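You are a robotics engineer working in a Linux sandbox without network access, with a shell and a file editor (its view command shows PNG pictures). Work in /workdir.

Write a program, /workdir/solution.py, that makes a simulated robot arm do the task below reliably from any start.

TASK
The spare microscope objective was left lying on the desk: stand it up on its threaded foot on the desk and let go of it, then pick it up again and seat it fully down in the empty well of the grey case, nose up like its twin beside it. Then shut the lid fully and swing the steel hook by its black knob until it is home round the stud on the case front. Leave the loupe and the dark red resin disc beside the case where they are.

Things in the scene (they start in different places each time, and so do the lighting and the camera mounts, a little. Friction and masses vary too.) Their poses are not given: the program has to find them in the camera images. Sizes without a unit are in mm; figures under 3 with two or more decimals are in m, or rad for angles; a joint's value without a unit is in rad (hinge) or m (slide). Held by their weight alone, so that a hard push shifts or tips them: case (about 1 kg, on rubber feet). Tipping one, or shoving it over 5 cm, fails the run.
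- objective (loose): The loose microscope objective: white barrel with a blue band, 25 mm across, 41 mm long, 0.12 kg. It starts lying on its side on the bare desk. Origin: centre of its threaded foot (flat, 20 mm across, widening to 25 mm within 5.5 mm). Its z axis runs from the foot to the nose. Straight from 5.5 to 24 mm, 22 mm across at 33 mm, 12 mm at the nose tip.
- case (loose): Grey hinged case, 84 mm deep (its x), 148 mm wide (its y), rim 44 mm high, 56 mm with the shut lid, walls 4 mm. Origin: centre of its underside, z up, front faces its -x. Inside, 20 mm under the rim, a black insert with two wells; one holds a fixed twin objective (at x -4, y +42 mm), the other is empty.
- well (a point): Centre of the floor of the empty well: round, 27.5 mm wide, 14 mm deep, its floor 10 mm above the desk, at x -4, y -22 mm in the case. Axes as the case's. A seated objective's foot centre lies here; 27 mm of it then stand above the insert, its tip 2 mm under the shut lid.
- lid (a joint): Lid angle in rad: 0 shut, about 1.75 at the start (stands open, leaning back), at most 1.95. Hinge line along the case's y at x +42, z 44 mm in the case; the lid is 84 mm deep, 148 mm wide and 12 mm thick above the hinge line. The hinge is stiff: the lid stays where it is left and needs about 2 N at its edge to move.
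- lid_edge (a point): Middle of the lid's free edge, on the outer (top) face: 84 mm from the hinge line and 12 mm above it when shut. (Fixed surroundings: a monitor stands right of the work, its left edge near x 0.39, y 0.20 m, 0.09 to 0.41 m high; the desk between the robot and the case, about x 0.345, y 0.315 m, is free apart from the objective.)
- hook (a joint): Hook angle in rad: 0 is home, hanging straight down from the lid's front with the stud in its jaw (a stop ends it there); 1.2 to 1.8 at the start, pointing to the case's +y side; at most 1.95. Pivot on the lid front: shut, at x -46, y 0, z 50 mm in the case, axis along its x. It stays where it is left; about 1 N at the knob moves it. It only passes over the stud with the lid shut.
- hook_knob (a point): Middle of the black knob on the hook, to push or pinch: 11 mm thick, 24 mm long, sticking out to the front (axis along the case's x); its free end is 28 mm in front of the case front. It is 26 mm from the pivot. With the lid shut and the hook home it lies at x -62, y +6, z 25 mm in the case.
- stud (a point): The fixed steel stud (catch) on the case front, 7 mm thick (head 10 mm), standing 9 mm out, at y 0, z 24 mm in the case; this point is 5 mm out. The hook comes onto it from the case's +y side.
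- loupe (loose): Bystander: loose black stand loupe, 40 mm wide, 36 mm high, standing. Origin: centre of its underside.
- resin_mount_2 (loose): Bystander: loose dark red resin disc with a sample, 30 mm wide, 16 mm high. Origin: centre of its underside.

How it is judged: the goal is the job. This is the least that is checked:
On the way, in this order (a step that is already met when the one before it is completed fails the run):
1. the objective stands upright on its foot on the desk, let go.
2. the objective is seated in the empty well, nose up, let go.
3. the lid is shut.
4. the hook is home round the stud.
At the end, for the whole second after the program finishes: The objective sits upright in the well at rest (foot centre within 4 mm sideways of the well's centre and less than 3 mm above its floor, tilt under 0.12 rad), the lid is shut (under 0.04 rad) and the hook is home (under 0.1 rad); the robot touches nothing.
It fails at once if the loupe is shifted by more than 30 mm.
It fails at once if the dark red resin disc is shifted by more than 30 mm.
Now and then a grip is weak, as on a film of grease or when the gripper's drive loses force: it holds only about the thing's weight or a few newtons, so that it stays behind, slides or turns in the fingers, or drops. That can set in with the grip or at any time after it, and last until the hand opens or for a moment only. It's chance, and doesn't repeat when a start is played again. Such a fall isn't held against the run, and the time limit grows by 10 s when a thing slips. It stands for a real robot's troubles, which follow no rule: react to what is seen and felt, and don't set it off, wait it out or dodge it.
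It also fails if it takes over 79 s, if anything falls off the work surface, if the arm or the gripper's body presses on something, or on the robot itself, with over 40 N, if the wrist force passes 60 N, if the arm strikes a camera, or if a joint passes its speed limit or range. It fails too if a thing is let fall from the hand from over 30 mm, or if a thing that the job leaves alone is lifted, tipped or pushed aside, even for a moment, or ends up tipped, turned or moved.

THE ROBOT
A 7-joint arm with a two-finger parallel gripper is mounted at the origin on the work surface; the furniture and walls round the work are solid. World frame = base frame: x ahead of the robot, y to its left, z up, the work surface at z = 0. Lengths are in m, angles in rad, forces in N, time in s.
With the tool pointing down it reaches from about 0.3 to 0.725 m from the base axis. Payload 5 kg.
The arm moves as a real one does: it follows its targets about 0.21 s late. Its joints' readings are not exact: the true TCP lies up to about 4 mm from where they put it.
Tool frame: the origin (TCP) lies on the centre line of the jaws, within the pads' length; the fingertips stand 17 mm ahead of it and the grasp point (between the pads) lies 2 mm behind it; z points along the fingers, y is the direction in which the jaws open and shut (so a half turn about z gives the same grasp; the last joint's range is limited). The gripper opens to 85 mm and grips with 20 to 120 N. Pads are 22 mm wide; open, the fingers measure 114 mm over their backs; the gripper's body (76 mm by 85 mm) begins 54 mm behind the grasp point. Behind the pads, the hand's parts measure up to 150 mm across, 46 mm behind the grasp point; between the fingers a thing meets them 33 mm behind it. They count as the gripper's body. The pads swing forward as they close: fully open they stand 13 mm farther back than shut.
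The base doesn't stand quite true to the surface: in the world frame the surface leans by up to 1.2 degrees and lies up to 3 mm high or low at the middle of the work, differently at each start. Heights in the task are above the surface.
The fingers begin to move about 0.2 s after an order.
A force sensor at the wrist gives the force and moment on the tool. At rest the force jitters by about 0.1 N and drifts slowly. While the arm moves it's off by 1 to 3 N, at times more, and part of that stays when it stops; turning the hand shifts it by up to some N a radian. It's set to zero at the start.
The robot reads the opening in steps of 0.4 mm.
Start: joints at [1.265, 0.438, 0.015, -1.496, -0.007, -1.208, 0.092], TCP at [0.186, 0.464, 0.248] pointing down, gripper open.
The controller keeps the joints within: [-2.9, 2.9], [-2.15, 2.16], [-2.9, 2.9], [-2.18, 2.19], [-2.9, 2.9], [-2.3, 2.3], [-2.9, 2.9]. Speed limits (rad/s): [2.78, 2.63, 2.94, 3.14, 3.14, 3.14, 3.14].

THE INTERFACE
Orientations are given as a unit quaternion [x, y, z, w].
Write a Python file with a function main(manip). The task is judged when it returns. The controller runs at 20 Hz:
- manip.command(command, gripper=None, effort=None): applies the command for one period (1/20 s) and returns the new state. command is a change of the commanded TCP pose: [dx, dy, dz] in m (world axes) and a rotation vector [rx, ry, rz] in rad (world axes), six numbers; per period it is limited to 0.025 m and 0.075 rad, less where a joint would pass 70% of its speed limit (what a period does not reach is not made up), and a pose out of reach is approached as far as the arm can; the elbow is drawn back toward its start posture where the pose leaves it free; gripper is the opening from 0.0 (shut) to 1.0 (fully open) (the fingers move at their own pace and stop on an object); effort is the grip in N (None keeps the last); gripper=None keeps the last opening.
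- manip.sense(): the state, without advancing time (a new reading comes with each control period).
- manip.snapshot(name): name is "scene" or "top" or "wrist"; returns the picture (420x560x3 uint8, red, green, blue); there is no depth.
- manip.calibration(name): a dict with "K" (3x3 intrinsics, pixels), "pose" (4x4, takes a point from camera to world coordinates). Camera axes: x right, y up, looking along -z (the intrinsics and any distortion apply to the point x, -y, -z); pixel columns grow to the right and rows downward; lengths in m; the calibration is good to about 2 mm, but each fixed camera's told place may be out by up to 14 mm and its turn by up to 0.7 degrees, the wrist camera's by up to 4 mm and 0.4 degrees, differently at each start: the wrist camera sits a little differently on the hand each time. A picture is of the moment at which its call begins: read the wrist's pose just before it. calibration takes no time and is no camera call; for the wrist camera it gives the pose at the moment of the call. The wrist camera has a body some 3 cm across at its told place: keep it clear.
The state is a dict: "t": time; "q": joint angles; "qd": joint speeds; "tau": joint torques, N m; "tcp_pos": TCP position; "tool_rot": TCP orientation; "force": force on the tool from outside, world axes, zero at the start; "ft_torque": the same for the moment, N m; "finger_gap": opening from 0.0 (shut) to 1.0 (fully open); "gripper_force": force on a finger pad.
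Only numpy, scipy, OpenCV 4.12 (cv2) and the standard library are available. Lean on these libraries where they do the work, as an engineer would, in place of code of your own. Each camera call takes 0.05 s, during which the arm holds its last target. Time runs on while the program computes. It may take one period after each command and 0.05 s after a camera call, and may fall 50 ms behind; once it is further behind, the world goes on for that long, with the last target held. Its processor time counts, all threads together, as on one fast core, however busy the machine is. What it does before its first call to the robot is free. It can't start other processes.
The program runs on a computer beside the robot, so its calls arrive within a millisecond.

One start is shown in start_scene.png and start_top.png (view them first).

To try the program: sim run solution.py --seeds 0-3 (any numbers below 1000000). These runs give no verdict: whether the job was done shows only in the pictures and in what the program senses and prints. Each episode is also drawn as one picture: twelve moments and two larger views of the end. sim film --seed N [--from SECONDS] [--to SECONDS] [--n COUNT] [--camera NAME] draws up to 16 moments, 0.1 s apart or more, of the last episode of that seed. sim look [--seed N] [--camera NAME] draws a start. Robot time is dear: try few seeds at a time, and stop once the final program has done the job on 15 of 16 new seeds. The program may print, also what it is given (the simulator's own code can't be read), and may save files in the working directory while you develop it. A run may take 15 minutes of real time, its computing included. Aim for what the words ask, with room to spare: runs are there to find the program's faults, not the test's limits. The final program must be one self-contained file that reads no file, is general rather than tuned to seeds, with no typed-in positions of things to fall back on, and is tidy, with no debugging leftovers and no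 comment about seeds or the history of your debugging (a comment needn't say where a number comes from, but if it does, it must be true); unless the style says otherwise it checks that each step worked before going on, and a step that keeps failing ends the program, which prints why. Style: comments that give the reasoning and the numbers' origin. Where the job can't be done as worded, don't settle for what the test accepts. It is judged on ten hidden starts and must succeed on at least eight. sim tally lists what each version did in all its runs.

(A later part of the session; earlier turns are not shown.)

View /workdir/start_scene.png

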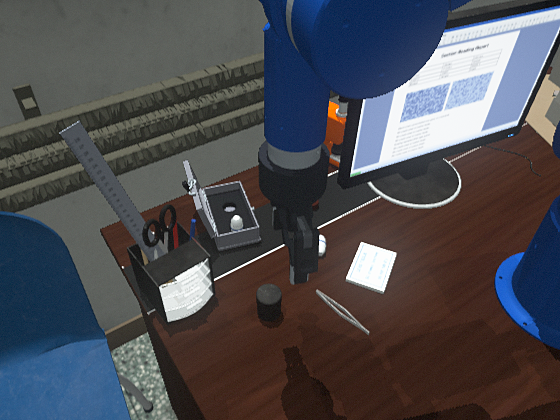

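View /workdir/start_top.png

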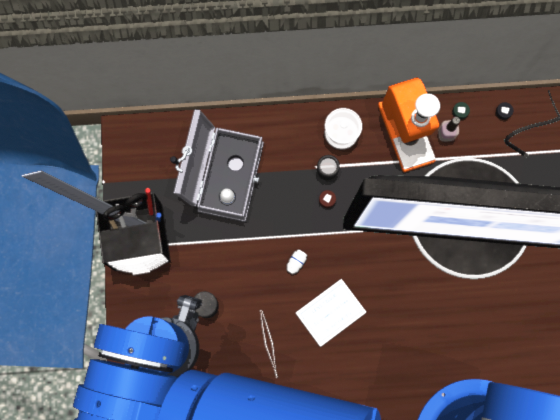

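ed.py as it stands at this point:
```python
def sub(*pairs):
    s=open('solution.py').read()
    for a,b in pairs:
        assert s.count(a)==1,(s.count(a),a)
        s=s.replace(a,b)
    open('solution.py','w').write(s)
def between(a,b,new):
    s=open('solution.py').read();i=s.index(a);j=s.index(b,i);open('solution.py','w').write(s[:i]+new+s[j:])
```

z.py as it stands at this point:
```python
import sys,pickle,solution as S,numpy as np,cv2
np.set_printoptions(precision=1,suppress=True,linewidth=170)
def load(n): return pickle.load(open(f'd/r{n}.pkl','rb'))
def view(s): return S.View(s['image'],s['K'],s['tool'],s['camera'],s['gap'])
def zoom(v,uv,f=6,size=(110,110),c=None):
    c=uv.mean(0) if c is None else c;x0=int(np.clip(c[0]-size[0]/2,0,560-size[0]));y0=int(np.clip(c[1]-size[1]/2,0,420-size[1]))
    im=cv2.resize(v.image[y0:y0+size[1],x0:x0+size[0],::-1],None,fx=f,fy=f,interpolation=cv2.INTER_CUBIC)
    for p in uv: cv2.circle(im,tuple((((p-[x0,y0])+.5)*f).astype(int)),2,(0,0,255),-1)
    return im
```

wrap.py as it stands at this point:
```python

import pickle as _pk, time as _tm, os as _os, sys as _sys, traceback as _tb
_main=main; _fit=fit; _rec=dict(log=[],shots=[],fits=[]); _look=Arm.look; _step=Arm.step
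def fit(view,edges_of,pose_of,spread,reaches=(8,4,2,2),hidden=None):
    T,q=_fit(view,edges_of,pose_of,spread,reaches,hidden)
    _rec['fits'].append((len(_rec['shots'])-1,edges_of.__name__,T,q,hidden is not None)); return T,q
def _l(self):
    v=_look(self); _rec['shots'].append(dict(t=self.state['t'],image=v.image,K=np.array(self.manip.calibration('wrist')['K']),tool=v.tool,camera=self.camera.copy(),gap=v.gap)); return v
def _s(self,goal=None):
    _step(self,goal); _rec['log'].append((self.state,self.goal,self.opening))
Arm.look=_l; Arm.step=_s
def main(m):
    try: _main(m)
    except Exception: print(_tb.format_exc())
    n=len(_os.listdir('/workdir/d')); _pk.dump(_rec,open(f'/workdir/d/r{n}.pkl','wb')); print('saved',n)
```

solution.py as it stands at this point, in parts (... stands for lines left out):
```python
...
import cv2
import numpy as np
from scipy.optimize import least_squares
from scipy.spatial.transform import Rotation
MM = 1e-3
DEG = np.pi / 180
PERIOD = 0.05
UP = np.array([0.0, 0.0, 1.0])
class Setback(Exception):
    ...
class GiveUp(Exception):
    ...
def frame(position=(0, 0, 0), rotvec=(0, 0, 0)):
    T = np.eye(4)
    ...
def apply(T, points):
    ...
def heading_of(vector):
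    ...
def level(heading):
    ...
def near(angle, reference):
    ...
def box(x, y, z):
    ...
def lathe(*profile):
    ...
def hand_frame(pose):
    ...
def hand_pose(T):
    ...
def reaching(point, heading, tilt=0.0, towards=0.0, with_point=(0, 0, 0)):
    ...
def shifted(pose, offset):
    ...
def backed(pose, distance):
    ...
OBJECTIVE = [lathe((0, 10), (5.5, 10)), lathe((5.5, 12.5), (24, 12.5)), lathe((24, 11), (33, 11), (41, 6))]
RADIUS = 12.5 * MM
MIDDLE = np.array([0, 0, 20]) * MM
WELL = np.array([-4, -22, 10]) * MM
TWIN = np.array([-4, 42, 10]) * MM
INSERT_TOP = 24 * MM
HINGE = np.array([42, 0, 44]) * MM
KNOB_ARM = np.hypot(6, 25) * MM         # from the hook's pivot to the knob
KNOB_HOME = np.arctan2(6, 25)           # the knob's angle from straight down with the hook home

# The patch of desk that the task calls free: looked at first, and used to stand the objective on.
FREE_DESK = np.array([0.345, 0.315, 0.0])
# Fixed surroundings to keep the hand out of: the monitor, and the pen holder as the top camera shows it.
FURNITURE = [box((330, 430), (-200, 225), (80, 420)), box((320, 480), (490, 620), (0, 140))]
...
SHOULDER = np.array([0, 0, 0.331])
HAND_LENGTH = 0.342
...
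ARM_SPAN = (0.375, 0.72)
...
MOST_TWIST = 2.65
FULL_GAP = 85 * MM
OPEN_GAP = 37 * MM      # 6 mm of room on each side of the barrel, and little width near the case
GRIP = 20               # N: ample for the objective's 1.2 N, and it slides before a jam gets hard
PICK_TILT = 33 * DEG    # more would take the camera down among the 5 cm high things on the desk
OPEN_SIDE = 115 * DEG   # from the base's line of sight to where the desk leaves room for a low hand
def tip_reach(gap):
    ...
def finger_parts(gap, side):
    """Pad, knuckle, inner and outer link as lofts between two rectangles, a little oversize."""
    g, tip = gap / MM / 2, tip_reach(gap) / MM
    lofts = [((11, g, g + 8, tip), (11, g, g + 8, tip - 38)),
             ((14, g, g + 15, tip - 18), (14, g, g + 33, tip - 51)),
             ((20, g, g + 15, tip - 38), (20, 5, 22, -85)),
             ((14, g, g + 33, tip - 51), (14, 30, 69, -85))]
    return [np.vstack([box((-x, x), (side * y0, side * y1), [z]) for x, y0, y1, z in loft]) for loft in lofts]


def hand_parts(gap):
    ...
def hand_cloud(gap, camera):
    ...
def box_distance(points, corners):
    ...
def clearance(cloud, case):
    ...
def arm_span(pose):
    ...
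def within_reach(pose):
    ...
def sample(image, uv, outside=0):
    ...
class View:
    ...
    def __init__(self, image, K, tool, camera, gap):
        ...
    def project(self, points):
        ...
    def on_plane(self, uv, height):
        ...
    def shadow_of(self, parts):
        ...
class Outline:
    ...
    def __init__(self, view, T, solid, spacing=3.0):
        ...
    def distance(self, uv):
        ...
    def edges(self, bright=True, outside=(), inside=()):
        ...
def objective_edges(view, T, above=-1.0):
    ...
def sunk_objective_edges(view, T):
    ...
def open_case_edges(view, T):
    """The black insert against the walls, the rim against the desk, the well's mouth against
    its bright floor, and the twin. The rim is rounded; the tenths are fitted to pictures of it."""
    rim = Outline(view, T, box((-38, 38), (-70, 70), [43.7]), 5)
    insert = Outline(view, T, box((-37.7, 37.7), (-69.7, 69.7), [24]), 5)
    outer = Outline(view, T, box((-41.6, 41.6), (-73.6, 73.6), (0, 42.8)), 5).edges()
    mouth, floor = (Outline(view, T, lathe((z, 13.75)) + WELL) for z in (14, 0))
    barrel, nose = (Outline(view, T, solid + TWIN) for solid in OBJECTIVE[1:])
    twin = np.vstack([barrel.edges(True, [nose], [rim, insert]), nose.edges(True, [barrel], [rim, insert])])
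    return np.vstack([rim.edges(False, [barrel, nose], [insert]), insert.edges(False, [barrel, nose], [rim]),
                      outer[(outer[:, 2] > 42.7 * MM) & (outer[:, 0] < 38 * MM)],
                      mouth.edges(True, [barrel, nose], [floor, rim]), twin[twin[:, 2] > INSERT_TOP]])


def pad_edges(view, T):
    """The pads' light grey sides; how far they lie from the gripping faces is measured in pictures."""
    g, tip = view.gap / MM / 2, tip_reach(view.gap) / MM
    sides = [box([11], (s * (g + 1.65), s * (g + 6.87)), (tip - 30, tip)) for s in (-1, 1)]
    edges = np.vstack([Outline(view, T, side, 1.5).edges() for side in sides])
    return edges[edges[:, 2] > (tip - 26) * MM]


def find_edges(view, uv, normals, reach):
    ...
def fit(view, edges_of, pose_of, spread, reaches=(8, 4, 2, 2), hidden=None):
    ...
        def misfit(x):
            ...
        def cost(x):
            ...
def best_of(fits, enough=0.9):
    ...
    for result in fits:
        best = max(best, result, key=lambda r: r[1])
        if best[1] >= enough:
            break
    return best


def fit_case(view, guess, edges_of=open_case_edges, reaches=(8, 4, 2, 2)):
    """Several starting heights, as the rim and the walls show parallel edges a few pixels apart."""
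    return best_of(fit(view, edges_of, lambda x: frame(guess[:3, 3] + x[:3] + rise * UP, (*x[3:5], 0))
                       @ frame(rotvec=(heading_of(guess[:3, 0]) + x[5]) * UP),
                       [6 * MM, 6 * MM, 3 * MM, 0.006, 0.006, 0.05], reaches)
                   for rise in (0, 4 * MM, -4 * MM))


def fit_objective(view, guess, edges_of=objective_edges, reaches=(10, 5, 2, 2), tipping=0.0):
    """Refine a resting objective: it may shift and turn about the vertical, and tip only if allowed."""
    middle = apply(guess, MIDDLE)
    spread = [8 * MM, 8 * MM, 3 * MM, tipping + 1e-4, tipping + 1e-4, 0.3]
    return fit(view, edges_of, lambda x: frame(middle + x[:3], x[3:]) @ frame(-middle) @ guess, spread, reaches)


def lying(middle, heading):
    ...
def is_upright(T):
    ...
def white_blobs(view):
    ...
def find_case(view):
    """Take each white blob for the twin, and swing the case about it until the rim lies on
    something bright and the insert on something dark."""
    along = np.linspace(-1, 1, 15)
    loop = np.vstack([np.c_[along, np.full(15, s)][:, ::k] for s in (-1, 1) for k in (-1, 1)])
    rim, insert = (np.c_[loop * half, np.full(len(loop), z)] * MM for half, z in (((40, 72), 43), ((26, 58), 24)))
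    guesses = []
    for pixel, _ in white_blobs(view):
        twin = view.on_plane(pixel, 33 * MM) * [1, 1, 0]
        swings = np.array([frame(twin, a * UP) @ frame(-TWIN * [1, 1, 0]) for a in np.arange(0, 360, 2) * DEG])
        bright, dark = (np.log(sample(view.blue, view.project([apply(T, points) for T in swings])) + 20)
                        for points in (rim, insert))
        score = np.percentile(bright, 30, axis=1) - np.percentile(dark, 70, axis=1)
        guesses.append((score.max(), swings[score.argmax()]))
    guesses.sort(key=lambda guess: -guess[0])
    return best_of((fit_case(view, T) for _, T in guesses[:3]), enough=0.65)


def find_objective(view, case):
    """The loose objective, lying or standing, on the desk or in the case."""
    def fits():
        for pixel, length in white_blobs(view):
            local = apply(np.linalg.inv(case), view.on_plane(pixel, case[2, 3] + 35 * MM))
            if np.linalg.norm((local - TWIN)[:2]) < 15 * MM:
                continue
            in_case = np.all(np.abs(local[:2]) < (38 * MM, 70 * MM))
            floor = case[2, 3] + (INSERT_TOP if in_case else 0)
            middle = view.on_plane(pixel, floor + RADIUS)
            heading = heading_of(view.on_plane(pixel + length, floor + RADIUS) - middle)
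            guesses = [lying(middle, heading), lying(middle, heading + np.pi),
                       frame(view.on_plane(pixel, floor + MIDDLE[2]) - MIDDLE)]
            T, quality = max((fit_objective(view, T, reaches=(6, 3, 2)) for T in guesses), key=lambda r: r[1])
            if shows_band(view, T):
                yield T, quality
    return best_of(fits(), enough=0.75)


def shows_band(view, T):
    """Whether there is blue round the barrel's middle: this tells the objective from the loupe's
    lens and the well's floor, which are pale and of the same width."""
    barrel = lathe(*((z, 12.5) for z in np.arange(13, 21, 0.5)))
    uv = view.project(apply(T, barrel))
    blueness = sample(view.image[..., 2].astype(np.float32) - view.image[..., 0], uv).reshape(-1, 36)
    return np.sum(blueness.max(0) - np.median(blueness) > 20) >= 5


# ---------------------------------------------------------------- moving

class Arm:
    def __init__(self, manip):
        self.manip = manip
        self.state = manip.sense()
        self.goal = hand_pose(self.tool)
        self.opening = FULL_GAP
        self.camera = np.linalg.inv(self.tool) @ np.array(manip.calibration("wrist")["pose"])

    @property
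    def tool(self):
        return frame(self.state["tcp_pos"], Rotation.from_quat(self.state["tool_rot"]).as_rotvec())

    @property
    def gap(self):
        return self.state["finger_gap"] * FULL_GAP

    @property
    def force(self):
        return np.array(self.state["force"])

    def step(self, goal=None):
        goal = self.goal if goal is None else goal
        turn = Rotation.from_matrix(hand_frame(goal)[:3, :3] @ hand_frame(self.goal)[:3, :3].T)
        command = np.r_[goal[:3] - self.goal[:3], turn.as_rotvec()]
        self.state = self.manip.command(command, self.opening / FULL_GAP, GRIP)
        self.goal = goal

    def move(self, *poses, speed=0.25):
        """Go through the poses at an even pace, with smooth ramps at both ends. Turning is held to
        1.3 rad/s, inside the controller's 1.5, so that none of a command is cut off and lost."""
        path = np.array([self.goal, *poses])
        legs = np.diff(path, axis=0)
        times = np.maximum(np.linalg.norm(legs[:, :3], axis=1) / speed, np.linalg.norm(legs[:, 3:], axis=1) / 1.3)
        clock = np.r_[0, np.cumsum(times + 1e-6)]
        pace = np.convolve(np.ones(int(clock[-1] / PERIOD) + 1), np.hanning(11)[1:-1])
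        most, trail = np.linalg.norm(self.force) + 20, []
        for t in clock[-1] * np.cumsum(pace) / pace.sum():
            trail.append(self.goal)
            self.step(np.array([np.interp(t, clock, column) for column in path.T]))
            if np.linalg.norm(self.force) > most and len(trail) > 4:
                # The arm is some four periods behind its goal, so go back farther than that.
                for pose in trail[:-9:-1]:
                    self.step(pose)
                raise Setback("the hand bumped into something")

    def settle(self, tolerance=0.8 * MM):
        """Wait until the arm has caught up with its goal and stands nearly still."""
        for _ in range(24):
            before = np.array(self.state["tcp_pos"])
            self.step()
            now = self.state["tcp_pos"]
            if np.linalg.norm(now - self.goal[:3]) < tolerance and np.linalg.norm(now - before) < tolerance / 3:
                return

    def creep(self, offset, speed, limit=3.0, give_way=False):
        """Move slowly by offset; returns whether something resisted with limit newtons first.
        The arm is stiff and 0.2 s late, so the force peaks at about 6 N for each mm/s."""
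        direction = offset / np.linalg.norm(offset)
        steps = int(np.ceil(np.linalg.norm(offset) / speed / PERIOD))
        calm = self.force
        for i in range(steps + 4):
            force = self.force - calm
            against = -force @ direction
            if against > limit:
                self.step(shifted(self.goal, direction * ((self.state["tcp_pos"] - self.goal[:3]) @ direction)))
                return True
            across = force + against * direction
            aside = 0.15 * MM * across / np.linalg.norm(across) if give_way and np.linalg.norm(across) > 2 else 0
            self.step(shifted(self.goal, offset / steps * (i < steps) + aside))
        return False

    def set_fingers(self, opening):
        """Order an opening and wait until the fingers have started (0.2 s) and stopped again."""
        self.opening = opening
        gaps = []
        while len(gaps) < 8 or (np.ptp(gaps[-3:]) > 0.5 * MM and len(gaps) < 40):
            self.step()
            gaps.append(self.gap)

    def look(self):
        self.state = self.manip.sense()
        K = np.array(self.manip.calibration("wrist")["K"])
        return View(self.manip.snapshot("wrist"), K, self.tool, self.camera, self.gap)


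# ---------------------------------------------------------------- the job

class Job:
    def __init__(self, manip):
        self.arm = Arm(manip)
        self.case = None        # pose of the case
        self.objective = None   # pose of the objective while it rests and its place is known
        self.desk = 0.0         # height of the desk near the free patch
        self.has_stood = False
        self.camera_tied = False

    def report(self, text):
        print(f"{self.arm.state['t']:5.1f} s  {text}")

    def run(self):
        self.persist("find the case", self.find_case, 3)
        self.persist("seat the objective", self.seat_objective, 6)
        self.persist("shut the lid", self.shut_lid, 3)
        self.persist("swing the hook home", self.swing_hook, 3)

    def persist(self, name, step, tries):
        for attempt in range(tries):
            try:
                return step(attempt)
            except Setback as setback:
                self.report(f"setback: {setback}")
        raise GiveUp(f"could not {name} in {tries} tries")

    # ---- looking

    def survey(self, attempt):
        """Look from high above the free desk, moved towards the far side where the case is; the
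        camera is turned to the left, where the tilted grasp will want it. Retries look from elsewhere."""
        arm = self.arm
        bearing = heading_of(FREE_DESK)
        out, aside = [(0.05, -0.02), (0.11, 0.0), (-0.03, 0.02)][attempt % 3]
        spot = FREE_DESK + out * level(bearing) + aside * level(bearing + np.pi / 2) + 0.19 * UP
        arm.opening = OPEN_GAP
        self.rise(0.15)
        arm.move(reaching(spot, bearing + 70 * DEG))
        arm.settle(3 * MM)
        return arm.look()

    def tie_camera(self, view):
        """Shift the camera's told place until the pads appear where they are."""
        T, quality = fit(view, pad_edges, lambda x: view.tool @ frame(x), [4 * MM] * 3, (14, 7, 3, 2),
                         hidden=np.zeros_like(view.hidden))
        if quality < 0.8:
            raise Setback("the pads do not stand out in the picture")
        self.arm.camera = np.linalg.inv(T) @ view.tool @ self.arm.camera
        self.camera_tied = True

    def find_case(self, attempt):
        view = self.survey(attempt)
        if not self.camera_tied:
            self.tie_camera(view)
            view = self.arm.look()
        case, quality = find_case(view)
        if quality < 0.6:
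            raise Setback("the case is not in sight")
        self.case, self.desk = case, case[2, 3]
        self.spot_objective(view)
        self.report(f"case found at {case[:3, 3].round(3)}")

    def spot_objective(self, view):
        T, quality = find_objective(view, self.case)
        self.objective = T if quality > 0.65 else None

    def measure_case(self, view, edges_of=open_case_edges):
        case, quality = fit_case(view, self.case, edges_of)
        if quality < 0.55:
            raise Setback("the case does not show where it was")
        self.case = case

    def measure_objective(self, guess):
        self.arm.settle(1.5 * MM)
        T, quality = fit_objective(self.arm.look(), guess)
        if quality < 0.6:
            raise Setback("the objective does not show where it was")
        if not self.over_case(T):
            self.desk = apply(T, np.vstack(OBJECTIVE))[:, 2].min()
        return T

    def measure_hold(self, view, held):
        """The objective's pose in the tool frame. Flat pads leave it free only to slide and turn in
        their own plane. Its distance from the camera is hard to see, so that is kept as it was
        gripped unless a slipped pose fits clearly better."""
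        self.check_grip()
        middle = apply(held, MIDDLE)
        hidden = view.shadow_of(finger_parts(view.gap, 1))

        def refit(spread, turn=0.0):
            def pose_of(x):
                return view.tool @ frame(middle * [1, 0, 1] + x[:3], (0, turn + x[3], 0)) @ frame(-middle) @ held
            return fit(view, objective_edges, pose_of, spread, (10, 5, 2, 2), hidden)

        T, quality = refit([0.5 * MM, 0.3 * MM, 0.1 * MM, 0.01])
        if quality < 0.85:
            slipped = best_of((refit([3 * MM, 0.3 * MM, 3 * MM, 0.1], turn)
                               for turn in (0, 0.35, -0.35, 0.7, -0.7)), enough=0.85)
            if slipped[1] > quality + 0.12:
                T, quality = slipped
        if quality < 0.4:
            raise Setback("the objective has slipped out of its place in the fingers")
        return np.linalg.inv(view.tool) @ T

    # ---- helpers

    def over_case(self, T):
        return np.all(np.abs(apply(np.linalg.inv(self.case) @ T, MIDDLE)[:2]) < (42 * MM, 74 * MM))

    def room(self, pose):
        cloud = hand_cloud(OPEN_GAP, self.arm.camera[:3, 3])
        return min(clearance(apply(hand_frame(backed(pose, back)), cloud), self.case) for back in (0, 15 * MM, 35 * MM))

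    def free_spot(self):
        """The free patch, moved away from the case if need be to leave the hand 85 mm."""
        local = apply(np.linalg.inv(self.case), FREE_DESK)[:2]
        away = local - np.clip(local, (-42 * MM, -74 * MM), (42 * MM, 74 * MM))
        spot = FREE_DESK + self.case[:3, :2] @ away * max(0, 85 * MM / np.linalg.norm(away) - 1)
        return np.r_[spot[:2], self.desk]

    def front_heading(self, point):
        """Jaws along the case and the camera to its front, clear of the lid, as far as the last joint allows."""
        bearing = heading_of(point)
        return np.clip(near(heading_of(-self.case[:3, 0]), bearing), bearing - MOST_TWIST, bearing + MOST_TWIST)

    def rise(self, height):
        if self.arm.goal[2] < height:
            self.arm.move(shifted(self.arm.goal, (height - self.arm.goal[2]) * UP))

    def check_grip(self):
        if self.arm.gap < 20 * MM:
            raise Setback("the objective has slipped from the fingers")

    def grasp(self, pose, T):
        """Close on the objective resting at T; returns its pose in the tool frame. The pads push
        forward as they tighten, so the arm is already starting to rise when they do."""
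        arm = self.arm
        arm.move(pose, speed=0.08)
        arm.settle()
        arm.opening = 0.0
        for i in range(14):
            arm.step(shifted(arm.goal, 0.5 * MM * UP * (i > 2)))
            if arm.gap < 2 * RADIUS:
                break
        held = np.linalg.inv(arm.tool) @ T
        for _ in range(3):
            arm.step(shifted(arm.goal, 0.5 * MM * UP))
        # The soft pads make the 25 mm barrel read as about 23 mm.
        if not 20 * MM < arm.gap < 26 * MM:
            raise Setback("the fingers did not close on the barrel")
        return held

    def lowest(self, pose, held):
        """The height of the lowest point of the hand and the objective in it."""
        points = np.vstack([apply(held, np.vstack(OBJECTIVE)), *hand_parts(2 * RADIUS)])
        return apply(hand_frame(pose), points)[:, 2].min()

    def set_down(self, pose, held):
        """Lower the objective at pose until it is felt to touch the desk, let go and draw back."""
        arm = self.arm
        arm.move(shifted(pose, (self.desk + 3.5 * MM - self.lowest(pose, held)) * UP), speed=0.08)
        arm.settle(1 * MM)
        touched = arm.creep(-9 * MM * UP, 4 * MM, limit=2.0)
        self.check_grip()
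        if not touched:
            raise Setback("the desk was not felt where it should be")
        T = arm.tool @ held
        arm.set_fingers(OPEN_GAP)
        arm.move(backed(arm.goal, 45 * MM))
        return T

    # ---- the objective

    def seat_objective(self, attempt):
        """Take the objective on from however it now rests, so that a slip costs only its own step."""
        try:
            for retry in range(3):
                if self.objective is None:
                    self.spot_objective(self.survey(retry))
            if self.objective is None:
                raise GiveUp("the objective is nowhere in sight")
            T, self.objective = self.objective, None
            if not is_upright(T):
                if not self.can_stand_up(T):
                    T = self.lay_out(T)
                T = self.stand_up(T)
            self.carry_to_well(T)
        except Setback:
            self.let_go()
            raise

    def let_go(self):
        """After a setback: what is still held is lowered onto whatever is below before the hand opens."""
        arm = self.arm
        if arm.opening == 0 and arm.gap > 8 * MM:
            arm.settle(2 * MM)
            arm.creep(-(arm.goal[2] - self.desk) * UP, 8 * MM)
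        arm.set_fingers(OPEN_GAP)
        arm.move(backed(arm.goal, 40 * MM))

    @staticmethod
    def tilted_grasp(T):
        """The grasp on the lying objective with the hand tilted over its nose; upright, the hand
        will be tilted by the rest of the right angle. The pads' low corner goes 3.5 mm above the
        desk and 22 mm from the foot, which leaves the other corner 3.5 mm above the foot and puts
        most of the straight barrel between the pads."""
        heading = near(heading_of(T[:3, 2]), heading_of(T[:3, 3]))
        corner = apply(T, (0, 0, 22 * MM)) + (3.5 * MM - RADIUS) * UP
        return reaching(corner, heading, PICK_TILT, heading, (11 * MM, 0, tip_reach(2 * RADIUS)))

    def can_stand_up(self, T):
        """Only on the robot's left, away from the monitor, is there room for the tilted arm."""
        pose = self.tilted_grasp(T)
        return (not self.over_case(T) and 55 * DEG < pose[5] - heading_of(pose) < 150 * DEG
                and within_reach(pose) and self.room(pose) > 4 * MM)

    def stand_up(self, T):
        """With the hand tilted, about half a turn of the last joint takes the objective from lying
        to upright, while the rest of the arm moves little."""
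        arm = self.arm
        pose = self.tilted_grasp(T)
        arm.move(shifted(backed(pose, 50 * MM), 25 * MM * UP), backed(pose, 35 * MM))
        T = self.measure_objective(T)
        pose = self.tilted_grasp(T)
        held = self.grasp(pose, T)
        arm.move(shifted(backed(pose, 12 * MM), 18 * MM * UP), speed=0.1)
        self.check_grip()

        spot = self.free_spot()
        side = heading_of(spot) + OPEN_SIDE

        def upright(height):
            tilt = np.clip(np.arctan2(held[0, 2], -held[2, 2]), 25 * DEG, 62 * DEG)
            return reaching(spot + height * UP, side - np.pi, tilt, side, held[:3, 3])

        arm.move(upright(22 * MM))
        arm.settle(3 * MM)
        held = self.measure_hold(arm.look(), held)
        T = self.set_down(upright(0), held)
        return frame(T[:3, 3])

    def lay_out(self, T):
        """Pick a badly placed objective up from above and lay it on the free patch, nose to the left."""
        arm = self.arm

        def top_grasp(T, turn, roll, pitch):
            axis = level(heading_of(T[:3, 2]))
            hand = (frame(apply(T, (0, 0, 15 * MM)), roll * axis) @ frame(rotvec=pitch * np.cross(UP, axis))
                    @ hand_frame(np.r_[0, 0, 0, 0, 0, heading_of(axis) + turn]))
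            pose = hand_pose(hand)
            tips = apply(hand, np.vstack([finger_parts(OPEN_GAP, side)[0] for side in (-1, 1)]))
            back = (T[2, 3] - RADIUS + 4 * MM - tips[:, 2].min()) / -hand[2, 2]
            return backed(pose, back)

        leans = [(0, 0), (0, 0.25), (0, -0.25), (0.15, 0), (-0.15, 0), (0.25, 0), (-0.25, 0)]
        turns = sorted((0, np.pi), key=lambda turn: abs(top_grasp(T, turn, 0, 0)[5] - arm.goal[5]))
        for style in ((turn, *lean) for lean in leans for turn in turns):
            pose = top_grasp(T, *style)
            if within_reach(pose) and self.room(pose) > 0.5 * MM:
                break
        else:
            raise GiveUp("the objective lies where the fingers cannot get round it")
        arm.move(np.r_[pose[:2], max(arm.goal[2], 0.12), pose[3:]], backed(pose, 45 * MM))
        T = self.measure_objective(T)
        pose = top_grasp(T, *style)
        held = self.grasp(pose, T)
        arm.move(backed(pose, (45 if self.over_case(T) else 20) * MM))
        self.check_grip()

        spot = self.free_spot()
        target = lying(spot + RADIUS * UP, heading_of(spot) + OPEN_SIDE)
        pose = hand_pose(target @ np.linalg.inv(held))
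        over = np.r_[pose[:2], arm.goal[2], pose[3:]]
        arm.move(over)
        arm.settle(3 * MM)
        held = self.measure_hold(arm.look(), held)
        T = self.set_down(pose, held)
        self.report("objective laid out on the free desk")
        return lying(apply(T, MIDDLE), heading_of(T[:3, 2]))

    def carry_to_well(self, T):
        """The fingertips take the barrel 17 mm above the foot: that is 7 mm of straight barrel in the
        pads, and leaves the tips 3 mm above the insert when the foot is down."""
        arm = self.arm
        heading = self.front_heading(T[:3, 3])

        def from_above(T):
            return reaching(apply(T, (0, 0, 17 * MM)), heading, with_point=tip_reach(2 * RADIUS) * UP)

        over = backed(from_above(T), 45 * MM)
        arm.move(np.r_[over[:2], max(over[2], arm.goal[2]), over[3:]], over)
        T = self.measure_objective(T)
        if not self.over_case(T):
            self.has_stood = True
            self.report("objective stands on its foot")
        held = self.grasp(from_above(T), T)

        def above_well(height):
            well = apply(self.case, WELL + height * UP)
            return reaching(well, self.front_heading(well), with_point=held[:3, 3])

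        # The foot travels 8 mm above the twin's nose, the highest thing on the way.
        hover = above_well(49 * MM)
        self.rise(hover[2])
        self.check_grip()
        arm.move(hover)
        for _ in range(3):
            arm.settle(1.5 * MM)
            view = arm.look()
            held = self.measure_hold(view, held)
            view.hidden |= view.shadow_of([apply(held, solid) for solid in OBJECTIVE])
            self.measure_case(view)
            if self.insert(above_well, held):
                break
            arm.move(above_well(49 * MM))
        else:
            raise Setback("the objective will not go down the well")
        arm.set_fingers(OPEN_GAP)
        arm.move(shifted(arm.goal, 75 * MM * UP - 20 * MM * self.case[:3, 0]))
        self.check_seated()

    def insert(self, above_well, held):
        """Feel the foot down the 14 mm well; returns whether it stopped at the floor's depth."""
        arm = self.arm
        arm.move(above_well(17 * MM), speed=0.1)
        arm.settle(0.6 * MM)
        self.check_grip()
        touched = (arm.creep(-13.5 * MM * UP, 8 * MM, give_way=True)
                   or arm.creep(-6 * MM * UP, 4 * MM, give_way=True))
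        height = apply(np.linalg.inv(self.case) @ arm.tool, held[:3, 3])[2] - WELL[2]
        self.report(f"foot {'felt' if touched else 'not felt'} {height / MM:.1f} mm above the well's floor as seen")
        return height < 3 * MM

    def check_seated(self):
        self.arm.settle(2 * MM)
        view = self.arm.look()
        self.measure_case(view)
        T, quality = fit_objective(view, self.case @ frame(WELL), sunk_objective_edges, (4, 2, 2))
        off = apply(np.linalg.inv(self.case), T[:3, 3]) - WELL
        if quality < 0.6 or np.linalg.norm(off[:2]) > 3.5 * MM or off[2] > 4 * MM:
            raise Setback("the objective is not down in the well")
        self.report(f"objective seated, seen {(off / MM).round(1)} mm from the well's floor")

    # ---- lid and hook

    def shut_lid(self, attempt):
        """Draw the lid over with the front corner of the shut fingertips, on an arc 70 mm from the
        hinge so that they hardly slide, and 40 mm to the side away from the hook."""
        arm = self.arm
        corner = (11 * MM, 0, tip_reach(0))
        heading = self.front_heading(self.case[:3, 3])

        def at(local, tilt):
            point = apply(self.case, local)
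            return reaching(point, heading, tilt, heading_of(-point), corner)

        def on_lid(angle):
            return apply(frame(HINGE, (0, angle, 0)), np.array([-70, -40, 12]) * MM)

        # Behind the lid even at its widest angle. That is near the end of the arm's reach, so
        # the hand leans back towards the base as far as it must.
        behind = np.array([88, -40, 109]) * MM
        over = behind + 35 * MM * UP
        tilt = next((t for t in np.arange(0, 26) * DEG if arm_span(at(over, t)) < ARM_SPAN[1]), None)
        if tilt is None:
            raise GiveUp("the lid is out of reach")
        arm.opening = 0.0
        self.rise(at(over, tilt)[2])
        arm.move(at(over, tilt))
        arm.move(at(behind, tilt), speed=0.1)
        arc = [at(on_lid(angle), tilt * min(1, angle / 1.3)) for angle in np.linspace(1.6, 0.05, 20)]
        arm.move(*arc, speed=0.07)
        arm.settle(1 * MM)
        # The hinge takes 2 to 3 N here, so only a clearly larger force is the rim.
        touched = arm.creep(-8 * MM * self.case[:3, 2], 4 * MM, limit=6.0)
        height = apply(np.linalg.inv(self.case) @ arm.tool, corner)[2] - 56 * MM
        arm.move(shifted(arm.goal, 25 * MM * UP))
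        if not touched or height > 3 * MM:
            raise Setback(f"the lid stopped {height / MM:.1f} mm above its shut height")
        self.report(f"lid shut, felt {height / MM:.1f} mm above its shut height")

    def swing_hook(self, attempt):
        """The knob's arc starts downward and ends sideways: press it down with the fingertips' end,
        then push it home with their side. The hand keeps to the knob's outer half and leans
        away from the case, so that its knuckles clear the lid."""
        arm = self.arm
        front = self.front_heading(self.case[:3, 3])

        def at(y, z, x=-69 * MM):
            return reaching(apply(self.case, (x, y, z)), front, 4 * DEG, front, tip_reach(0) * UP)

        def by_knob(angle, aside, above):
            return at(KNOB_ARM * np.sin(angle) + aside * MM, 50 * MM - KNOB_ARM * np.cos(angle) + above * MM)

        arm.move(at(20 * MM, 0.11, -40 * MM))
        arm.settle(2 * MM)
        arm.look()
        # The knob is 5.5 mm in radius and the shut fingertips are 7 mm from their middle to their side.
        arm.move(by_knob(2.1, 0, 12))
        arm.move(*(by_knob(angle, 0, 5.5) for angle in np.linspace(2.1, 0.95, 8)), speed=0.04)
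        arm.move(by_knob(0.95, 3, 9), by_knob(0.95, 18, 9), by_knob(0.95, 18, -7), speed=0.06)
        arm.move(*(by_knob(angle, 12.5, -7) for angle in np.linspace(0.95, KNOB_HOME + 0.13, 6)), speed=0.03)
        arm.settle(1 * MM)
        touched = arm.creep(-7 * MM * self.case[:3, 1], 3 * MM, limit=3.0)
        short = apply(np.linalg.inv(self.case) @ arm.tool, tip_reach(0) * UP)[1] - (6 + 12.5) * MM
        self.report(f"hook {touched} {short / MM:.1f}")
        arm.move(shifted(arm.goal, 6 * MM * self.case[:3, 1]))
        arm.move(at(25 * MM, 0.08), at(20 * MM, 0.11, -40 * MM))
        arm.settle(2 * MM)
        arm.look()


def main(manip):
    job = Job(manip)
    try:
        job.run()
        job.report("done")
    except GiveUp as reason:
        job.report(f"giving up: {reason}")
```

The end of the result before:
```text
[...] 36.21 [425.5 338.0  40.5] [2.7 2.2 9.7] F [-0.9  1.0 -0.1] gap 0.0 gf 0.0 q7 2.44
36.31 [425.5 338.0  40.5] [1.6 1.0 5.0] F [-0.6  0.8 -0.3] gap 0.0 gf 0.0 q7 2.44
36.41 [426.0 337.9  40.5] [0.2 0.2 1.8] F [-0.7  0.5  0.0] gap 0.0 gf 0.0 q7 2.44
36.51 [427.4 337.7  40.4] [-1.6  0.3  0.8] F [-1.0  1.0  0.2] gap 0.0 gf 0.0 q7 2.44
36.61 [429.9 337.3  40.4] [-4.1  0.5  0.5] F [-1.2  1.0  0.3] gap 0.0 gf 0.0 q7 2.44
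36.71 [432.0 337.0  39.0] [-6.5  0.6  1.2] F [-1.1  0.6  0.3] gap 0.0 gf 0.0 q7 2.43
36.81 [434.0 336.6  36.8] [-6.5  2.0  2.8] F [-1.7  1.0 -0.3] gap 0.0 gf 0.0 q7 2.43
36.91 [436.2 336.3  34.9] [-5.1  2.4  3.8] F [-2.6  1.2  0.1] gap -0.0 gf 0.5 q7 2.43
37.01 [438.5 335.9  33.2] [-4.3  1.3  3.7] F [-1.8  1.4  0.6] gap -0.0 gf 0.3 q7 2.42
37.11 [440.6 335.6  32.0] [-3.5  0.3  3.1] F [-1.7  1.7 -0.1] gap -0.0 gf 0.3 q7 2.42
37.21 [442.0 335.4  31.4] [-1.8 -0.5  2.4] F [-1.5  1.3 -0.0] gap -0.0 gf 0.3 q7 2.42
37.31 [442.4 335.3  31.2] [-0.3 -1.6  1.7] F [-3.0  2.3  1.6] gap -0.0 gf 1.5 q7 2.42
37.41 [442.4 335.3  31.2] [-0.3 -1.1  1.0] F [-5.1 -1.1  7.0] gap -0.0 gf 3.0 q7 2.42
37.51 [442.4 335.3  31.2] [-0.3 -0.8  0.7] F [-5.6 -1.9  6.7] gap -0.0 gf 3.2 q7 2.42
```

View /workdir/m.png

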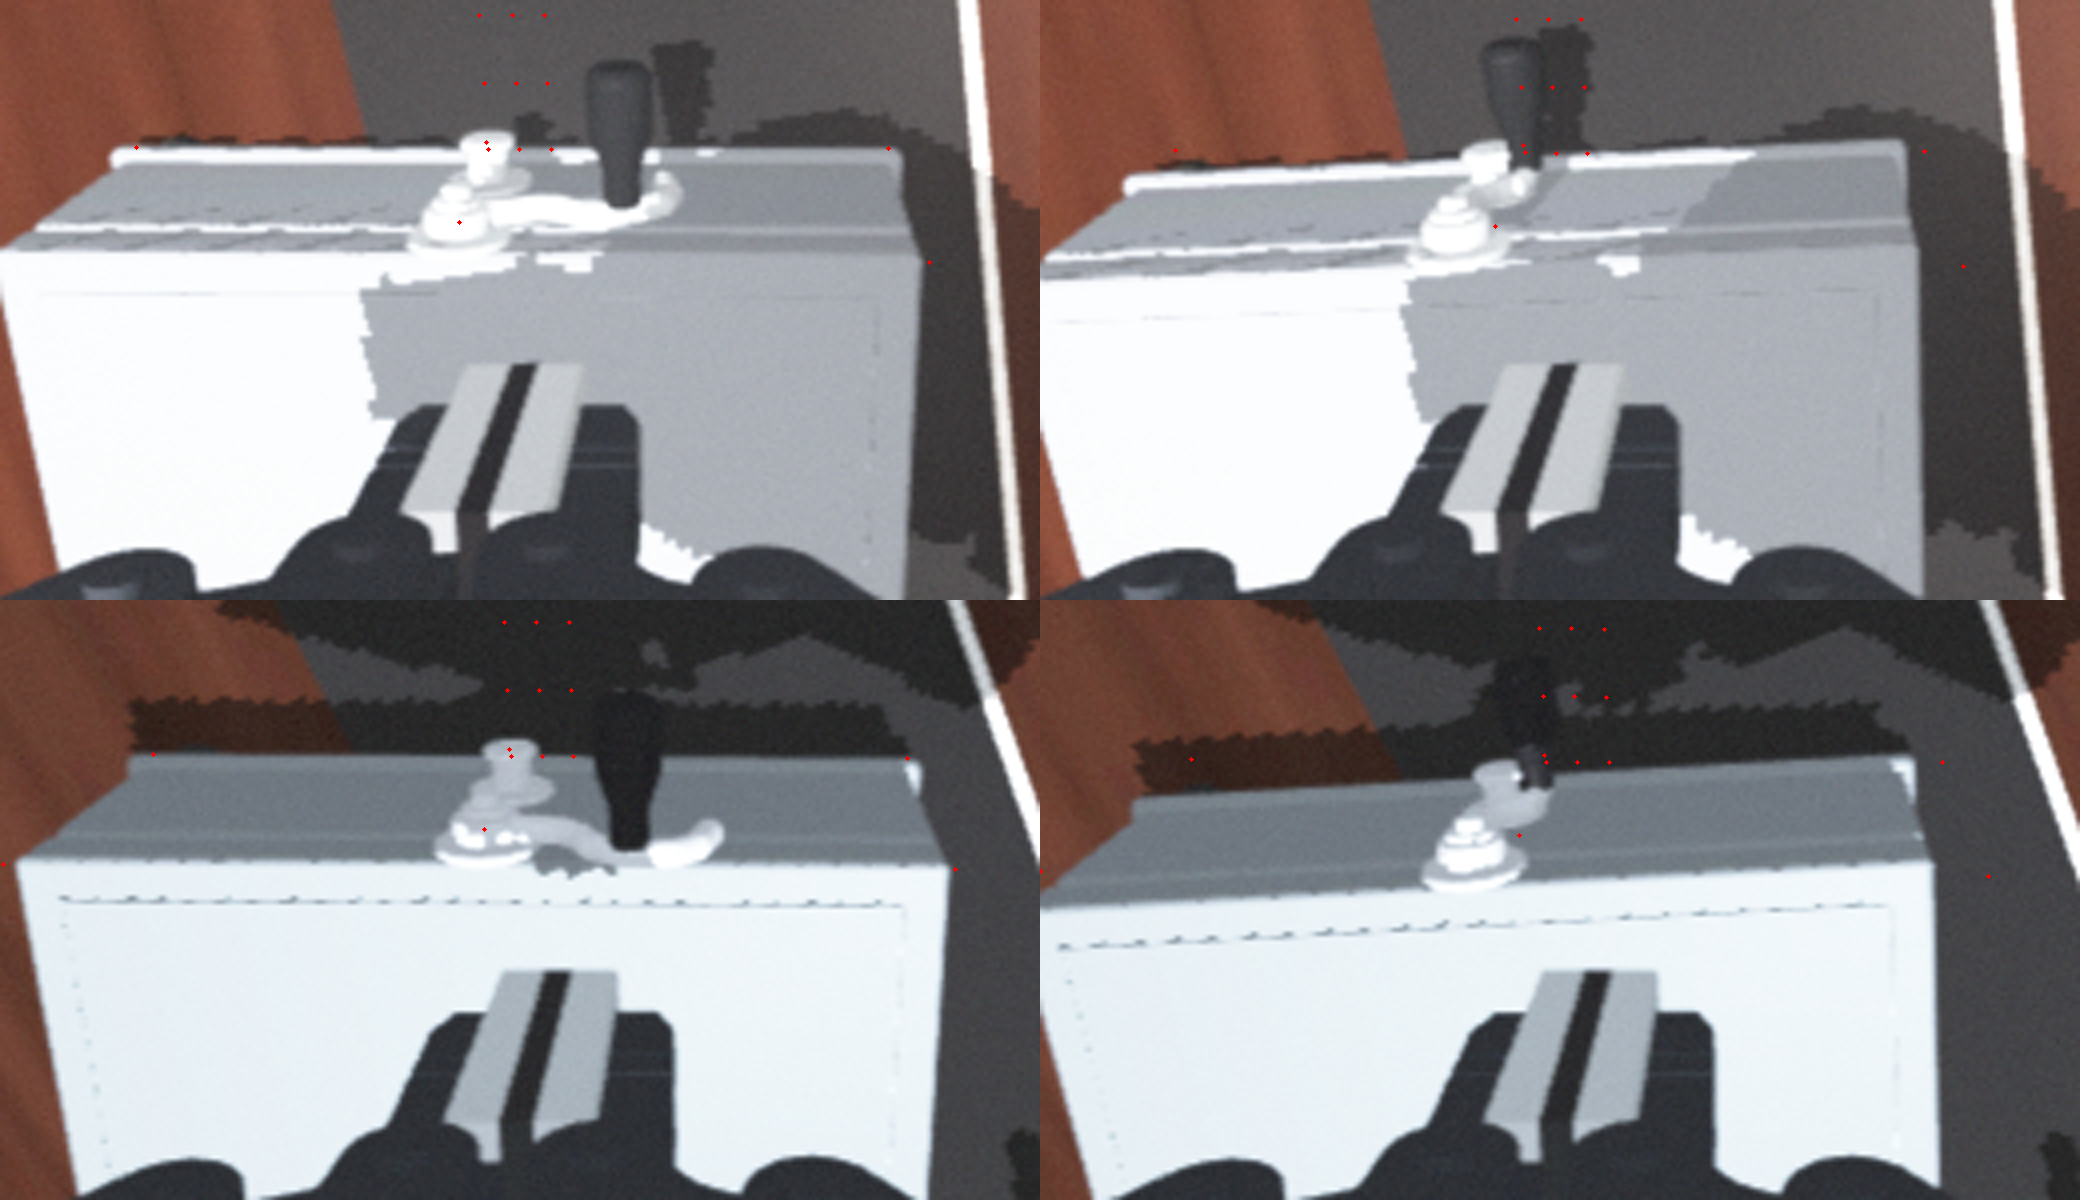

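```bash
cd /workdir; python3 - <<'E'
from ed import *
sub(("box((-38, 38), (-70, 70), [43.7])","box((-37.3, 37.3), (-69.3, 69.3), [42.1])"),
("box((-37.7, 37.7), (-69.7, 69.7), [24])","box((-37, 37), (-69, 69), [24])"),
("box((-41.6, 41.6), (-73.6, 73.6), (0, 42.8))","box((-41.2, 41.2), (-73.2, 73.2), (0, 42.3))"),
("outer[:, 2] > 42.7 * MM","outer[:, 2] > 42.2 * MM"),
("The rim is rounded; the tenths are fitted to pictures of it.","The walls look a little thicker than stated and the rim is\n    rounded, so their figures are fitted to pictures and to heights that were felt."),
("[((11, g, g + 8, tip), (11, g, g + 8, tip - 38)),","[((11, g, g + 10, tip), (11, g, g + 15, tip - 18)),"),
("slipped[1] > quality + 0.12","slipped[1] > quality + 0.2"),
("if quality < 0.85:","if quality < 0.7:"),
("enough=0.85)","enough=0.75)"),
("height > 3 * MM:\n            raise Setback(f\"the lid","height > 2.2 * MM:\n            raise Setback(f\"the lid"),
("def pad_edges(",'''def shut_case_edges(view, T):
    """From the front: the lid's two short sides, rounded off by about 1 mm, and the foot of the front."""
    edges = Outline(view, T, box((-42, 42), (-72.8, 72.8), (0, 56)), 5).edges()
    on_lid = (edges[:, 2] > 55.9 * MM) & (edges[:, 0] < 40 * MM)
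    at_foot = (edges[:, 2] < 0.1 * MM) & (edges[:, 0] < -41.9 * MM) & (np.abs(edges[:, 1]) > 15 * MM)
    return edges[on_lid | at_foot]


def knob_edges(view, T):
    """The black knob's sides, its axis along z from the hook; the taper is measured in pictures."""
    edges = Outline(view, T, lathe((1, 3.2), (7, 3.4), (15, 5.5), (22, 5.5)), 1.5).edges(bright=False)
    return edges[(edges[:, 2] > 2 * MM) & (edges[:, 2] < 21 * MM)]


def pad_edges('''),
)
between("def fit_case(","def fit_objective(",'''def fit_open_case(view, guess):
    """Several starting heights, as the rim and the walls show parallel edges a few pixels apart."""
    return best_of(fit(view, open_case_edges,
                       lambda x: frame(guess[:3, 3] + x[:3] + rise * UP, (*x[3:5], 0))
                       @ frame(rotvec=(heading_of(guess[:3, 0]) + x[5]) * UP),
                       [6 * MM, 6 * MM, 3 * MM, 0.006, 0.006, 0.05])
                   for rise in (0, 4 * MM, -4 * MM))


def fit_shut_case(view, guess):
    """Its height and lean are known by now; it can only have slid on the desk."""
    return fit(view, shut_case_edges, lambda x: guess @ frame((x[0], x[1], 0), x[2] * UP),
               [3 * MM, 3 * MM, 0.03], (12, 6, 3, 3))


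def knob_place(angle):
    """The knob's root on the shut case, for a hook angle."""
    return HOOK_PIVOT + KNOB_ARM * np.array([0, np.sin(angle + KNOB_HOME), -np.cos(angle + KNOB_HOME)])


def see_hook(view, case):
    """The hook's angle, and the share of the knob's outline that is seen there."""
    def at(angle):
        return case @ frame(knob_place(angle), (0, -np.pi / 2, 0))

    T, quality = best_of(fit(view, knob_edges, lambda x: at(angle + x[0]), [0.1], (4, 2.5))
                         for angle in np.arange(0, 1.9, 0.2))
    if T is None:
        return None, 0.0
    _, y, z = apply(np.linalg.inv(case), T[:3, 3]) - HOOK_PIVOT
    return np.arctan2(y, -z) - KNOB_HOME, quality


''')
sub(("fit_case(view, T) for","fit_open_case(view, T) for"),
("KNOB_ARM = np.hypot","HOOK_PIVOT = np.array([-46, 0, 50]) * MM\nKNOB_ARM = np.hypot"),
("def measure_case(self, view, edges_of=open_case_edges):\n        case, quality = fit_case(view, self.case, edges_of)","def measure_case(self, view, fit_case=fit_open_case):\n        case, quality = fit_case(view, self.case)"))
between("    def check_seated(","    # ---- lid",'''    def check_seated(self):
        """The objective must stand in its well as the twin does in the other."""
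        self.arm.settle(2 * MM)
        view = self.arm.look()
        self.measure_case(view)
        (T, quality), (twin, _) = (fit_objective(view, self.case @ frame(well), sunk_objective_edges, (4, 2, 2))
                                   for well in (WELL, TWIN))
        off = (T[:3, 3] - twin[:3, 3]) @ self.case[:3, :3] - (WELL - TWIN)
        if quality < 0.6 or np.linalg.norm(off[:2]) > 3.5 * MM or off[2] > 4 * MM:
            raise Setback("the objective is not down in the well")
        self.report(f"objective seated, seen {(off / MM).round(1)} mm from where the twin says it belongs")

''')
between("    def swing_hook(","def main(",'''    def swing_hook(self, attempt):
        """The knob's arc starts downward and ends sideways: press it down with the end of the shut
        fingers, then push it home with their side. The hand keeps to the knob's outer half and
        leans away from the case, so that its knuckles clear the lid."""
        arm = self.arm
        front = self.front_heading(self.case[:3, 3])
        tip = tip_reach(0) * UP

        def at(local):
            return reaching(apply(self.case, local), front, 4 * DEG, front, tip)

        def by_knob(angle, aside, above):
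            return at(knob_place(angle) + np.array([-21, aside, above]) * MM)

        def look_at_front():
            arm.move(at(np.array([-45, 20, 105]) * MM))
            arm.settle(2 * MM)
            view = arm.look()
            self.measure_case(view, fit_shut_case)
            return view

        look_at_front()
        # Fingertips to the knob's axis when touching: its 5.5 mm radius from above, and from the
        # side 17.5 mm, as felt at the stop (the fingers' backs taper).
        on_top, beside = 5.5, 17.5
        arm.move(by_knob(1.9, 0, on_top + 7))
        arm.move(*(by_knob(angle, 0, on_top) for angle in np.linspace(1.9, 0.7, 8)), speed=0.04)
        arm.move(by_knob(0.7, 2, on_top + 5), speed=0.06)
        arm.move(by_knob(0.7, beside + 8, on_top + 5))
        arm.move(by_knob(0.7, beside + 8, -7))
        arm.move(*(by_knob(angle, beside, -7) for angle in np.linspace(0.8, 0.35, 4)),
                 by_knob(0, beside + 5, -7), speed=0.03)
        arm.settle(1 * MM)
        # The hook takes about 1 N, and the case starts to slide at about 5 N.
        touched = arm.creep(-8 * MM * self.case[:3, 1], 3 * MM, limit=2.5)
        short = apply(np.linalg.inv(self.case) @ arm.tool, tip)[1] - knob_place(0)[1] - beside * MM
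        arm.move(by_knob(0, beside + 10, -7))
        arm.move(by_knob(0, beside + 10, 50))
        angle, quality = see_hook(look_at_front(), self.case)
        self.report(f"hook's stop {'felt' if touched else 'not felt'} {short / MM:.1f} mm short of its place; "
                    + (f"knob seen at {angle:.2f} rad {quality:.2f}" if quality > 0.5 else "knob not seen"))
        # The black knob can be lost in a shadow; then the feel of the stop has to do.
        if not (angle < 0.07 if quality > 0.5 else touched and short < 2 * MM):
            raise Setback("the hook is not home")


''')
s=open('wrap.py').read()
s=s.replace("_rec['log'].append((self.state,self.goal,self.opening))","_rec['log'].append((self.state,self.goal,self.opening))\n    if self.state['t']>77.5: raise RuntimeError('late')")
s=s.replace("n=len(_os.listdir('/workdir/d'));","n=int(_tm.time()*100)%1000000;")
open('wrap.py','w').write(s)
E
python3 - <<'E'
from z import *
from solution import *
np.set_printoptions(precision=2)
for n in (3,4):
    r=load(n);C=[f for f in r['fits'] if 'case' in f[1]][-1][2]
    C,q=fit_open_case(view(r['shots'][6]),C);print(C[:3,3]*1e3,q)
    for k in (7,8):
        v=view(r['shots'][k]);T,q=fit_shut_case(v,C);print((np.linalg.inv(C)@T)[:3,3]*1e3,q,see_hook(v,T))
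E
```

```text
[474.38 400.41  -3.61] 0.9596774193548387
[ 0.79  0.5  -0.  ] 0.9565217391304348 (np.float64(1.0834027758249885), np.float64(0.4473684210526316))
[ 2.01 -3.33  0.  ] 1.0 (np.float64(0.2938168233527872), np.float64(0.3055555555555556))
[480.94 386.5    0.78] 0.9166666666666666
[ 0.74  0.49 -0.  ] 0.9574468085106383 (np.float64(1.7007224351655095), np.float64(0.35714285714285715))
[ 3.63 -4.42 -0.  ] 1.0 (np.float64(0.005791319166570663), np.float64(0.2777777777777778))
```

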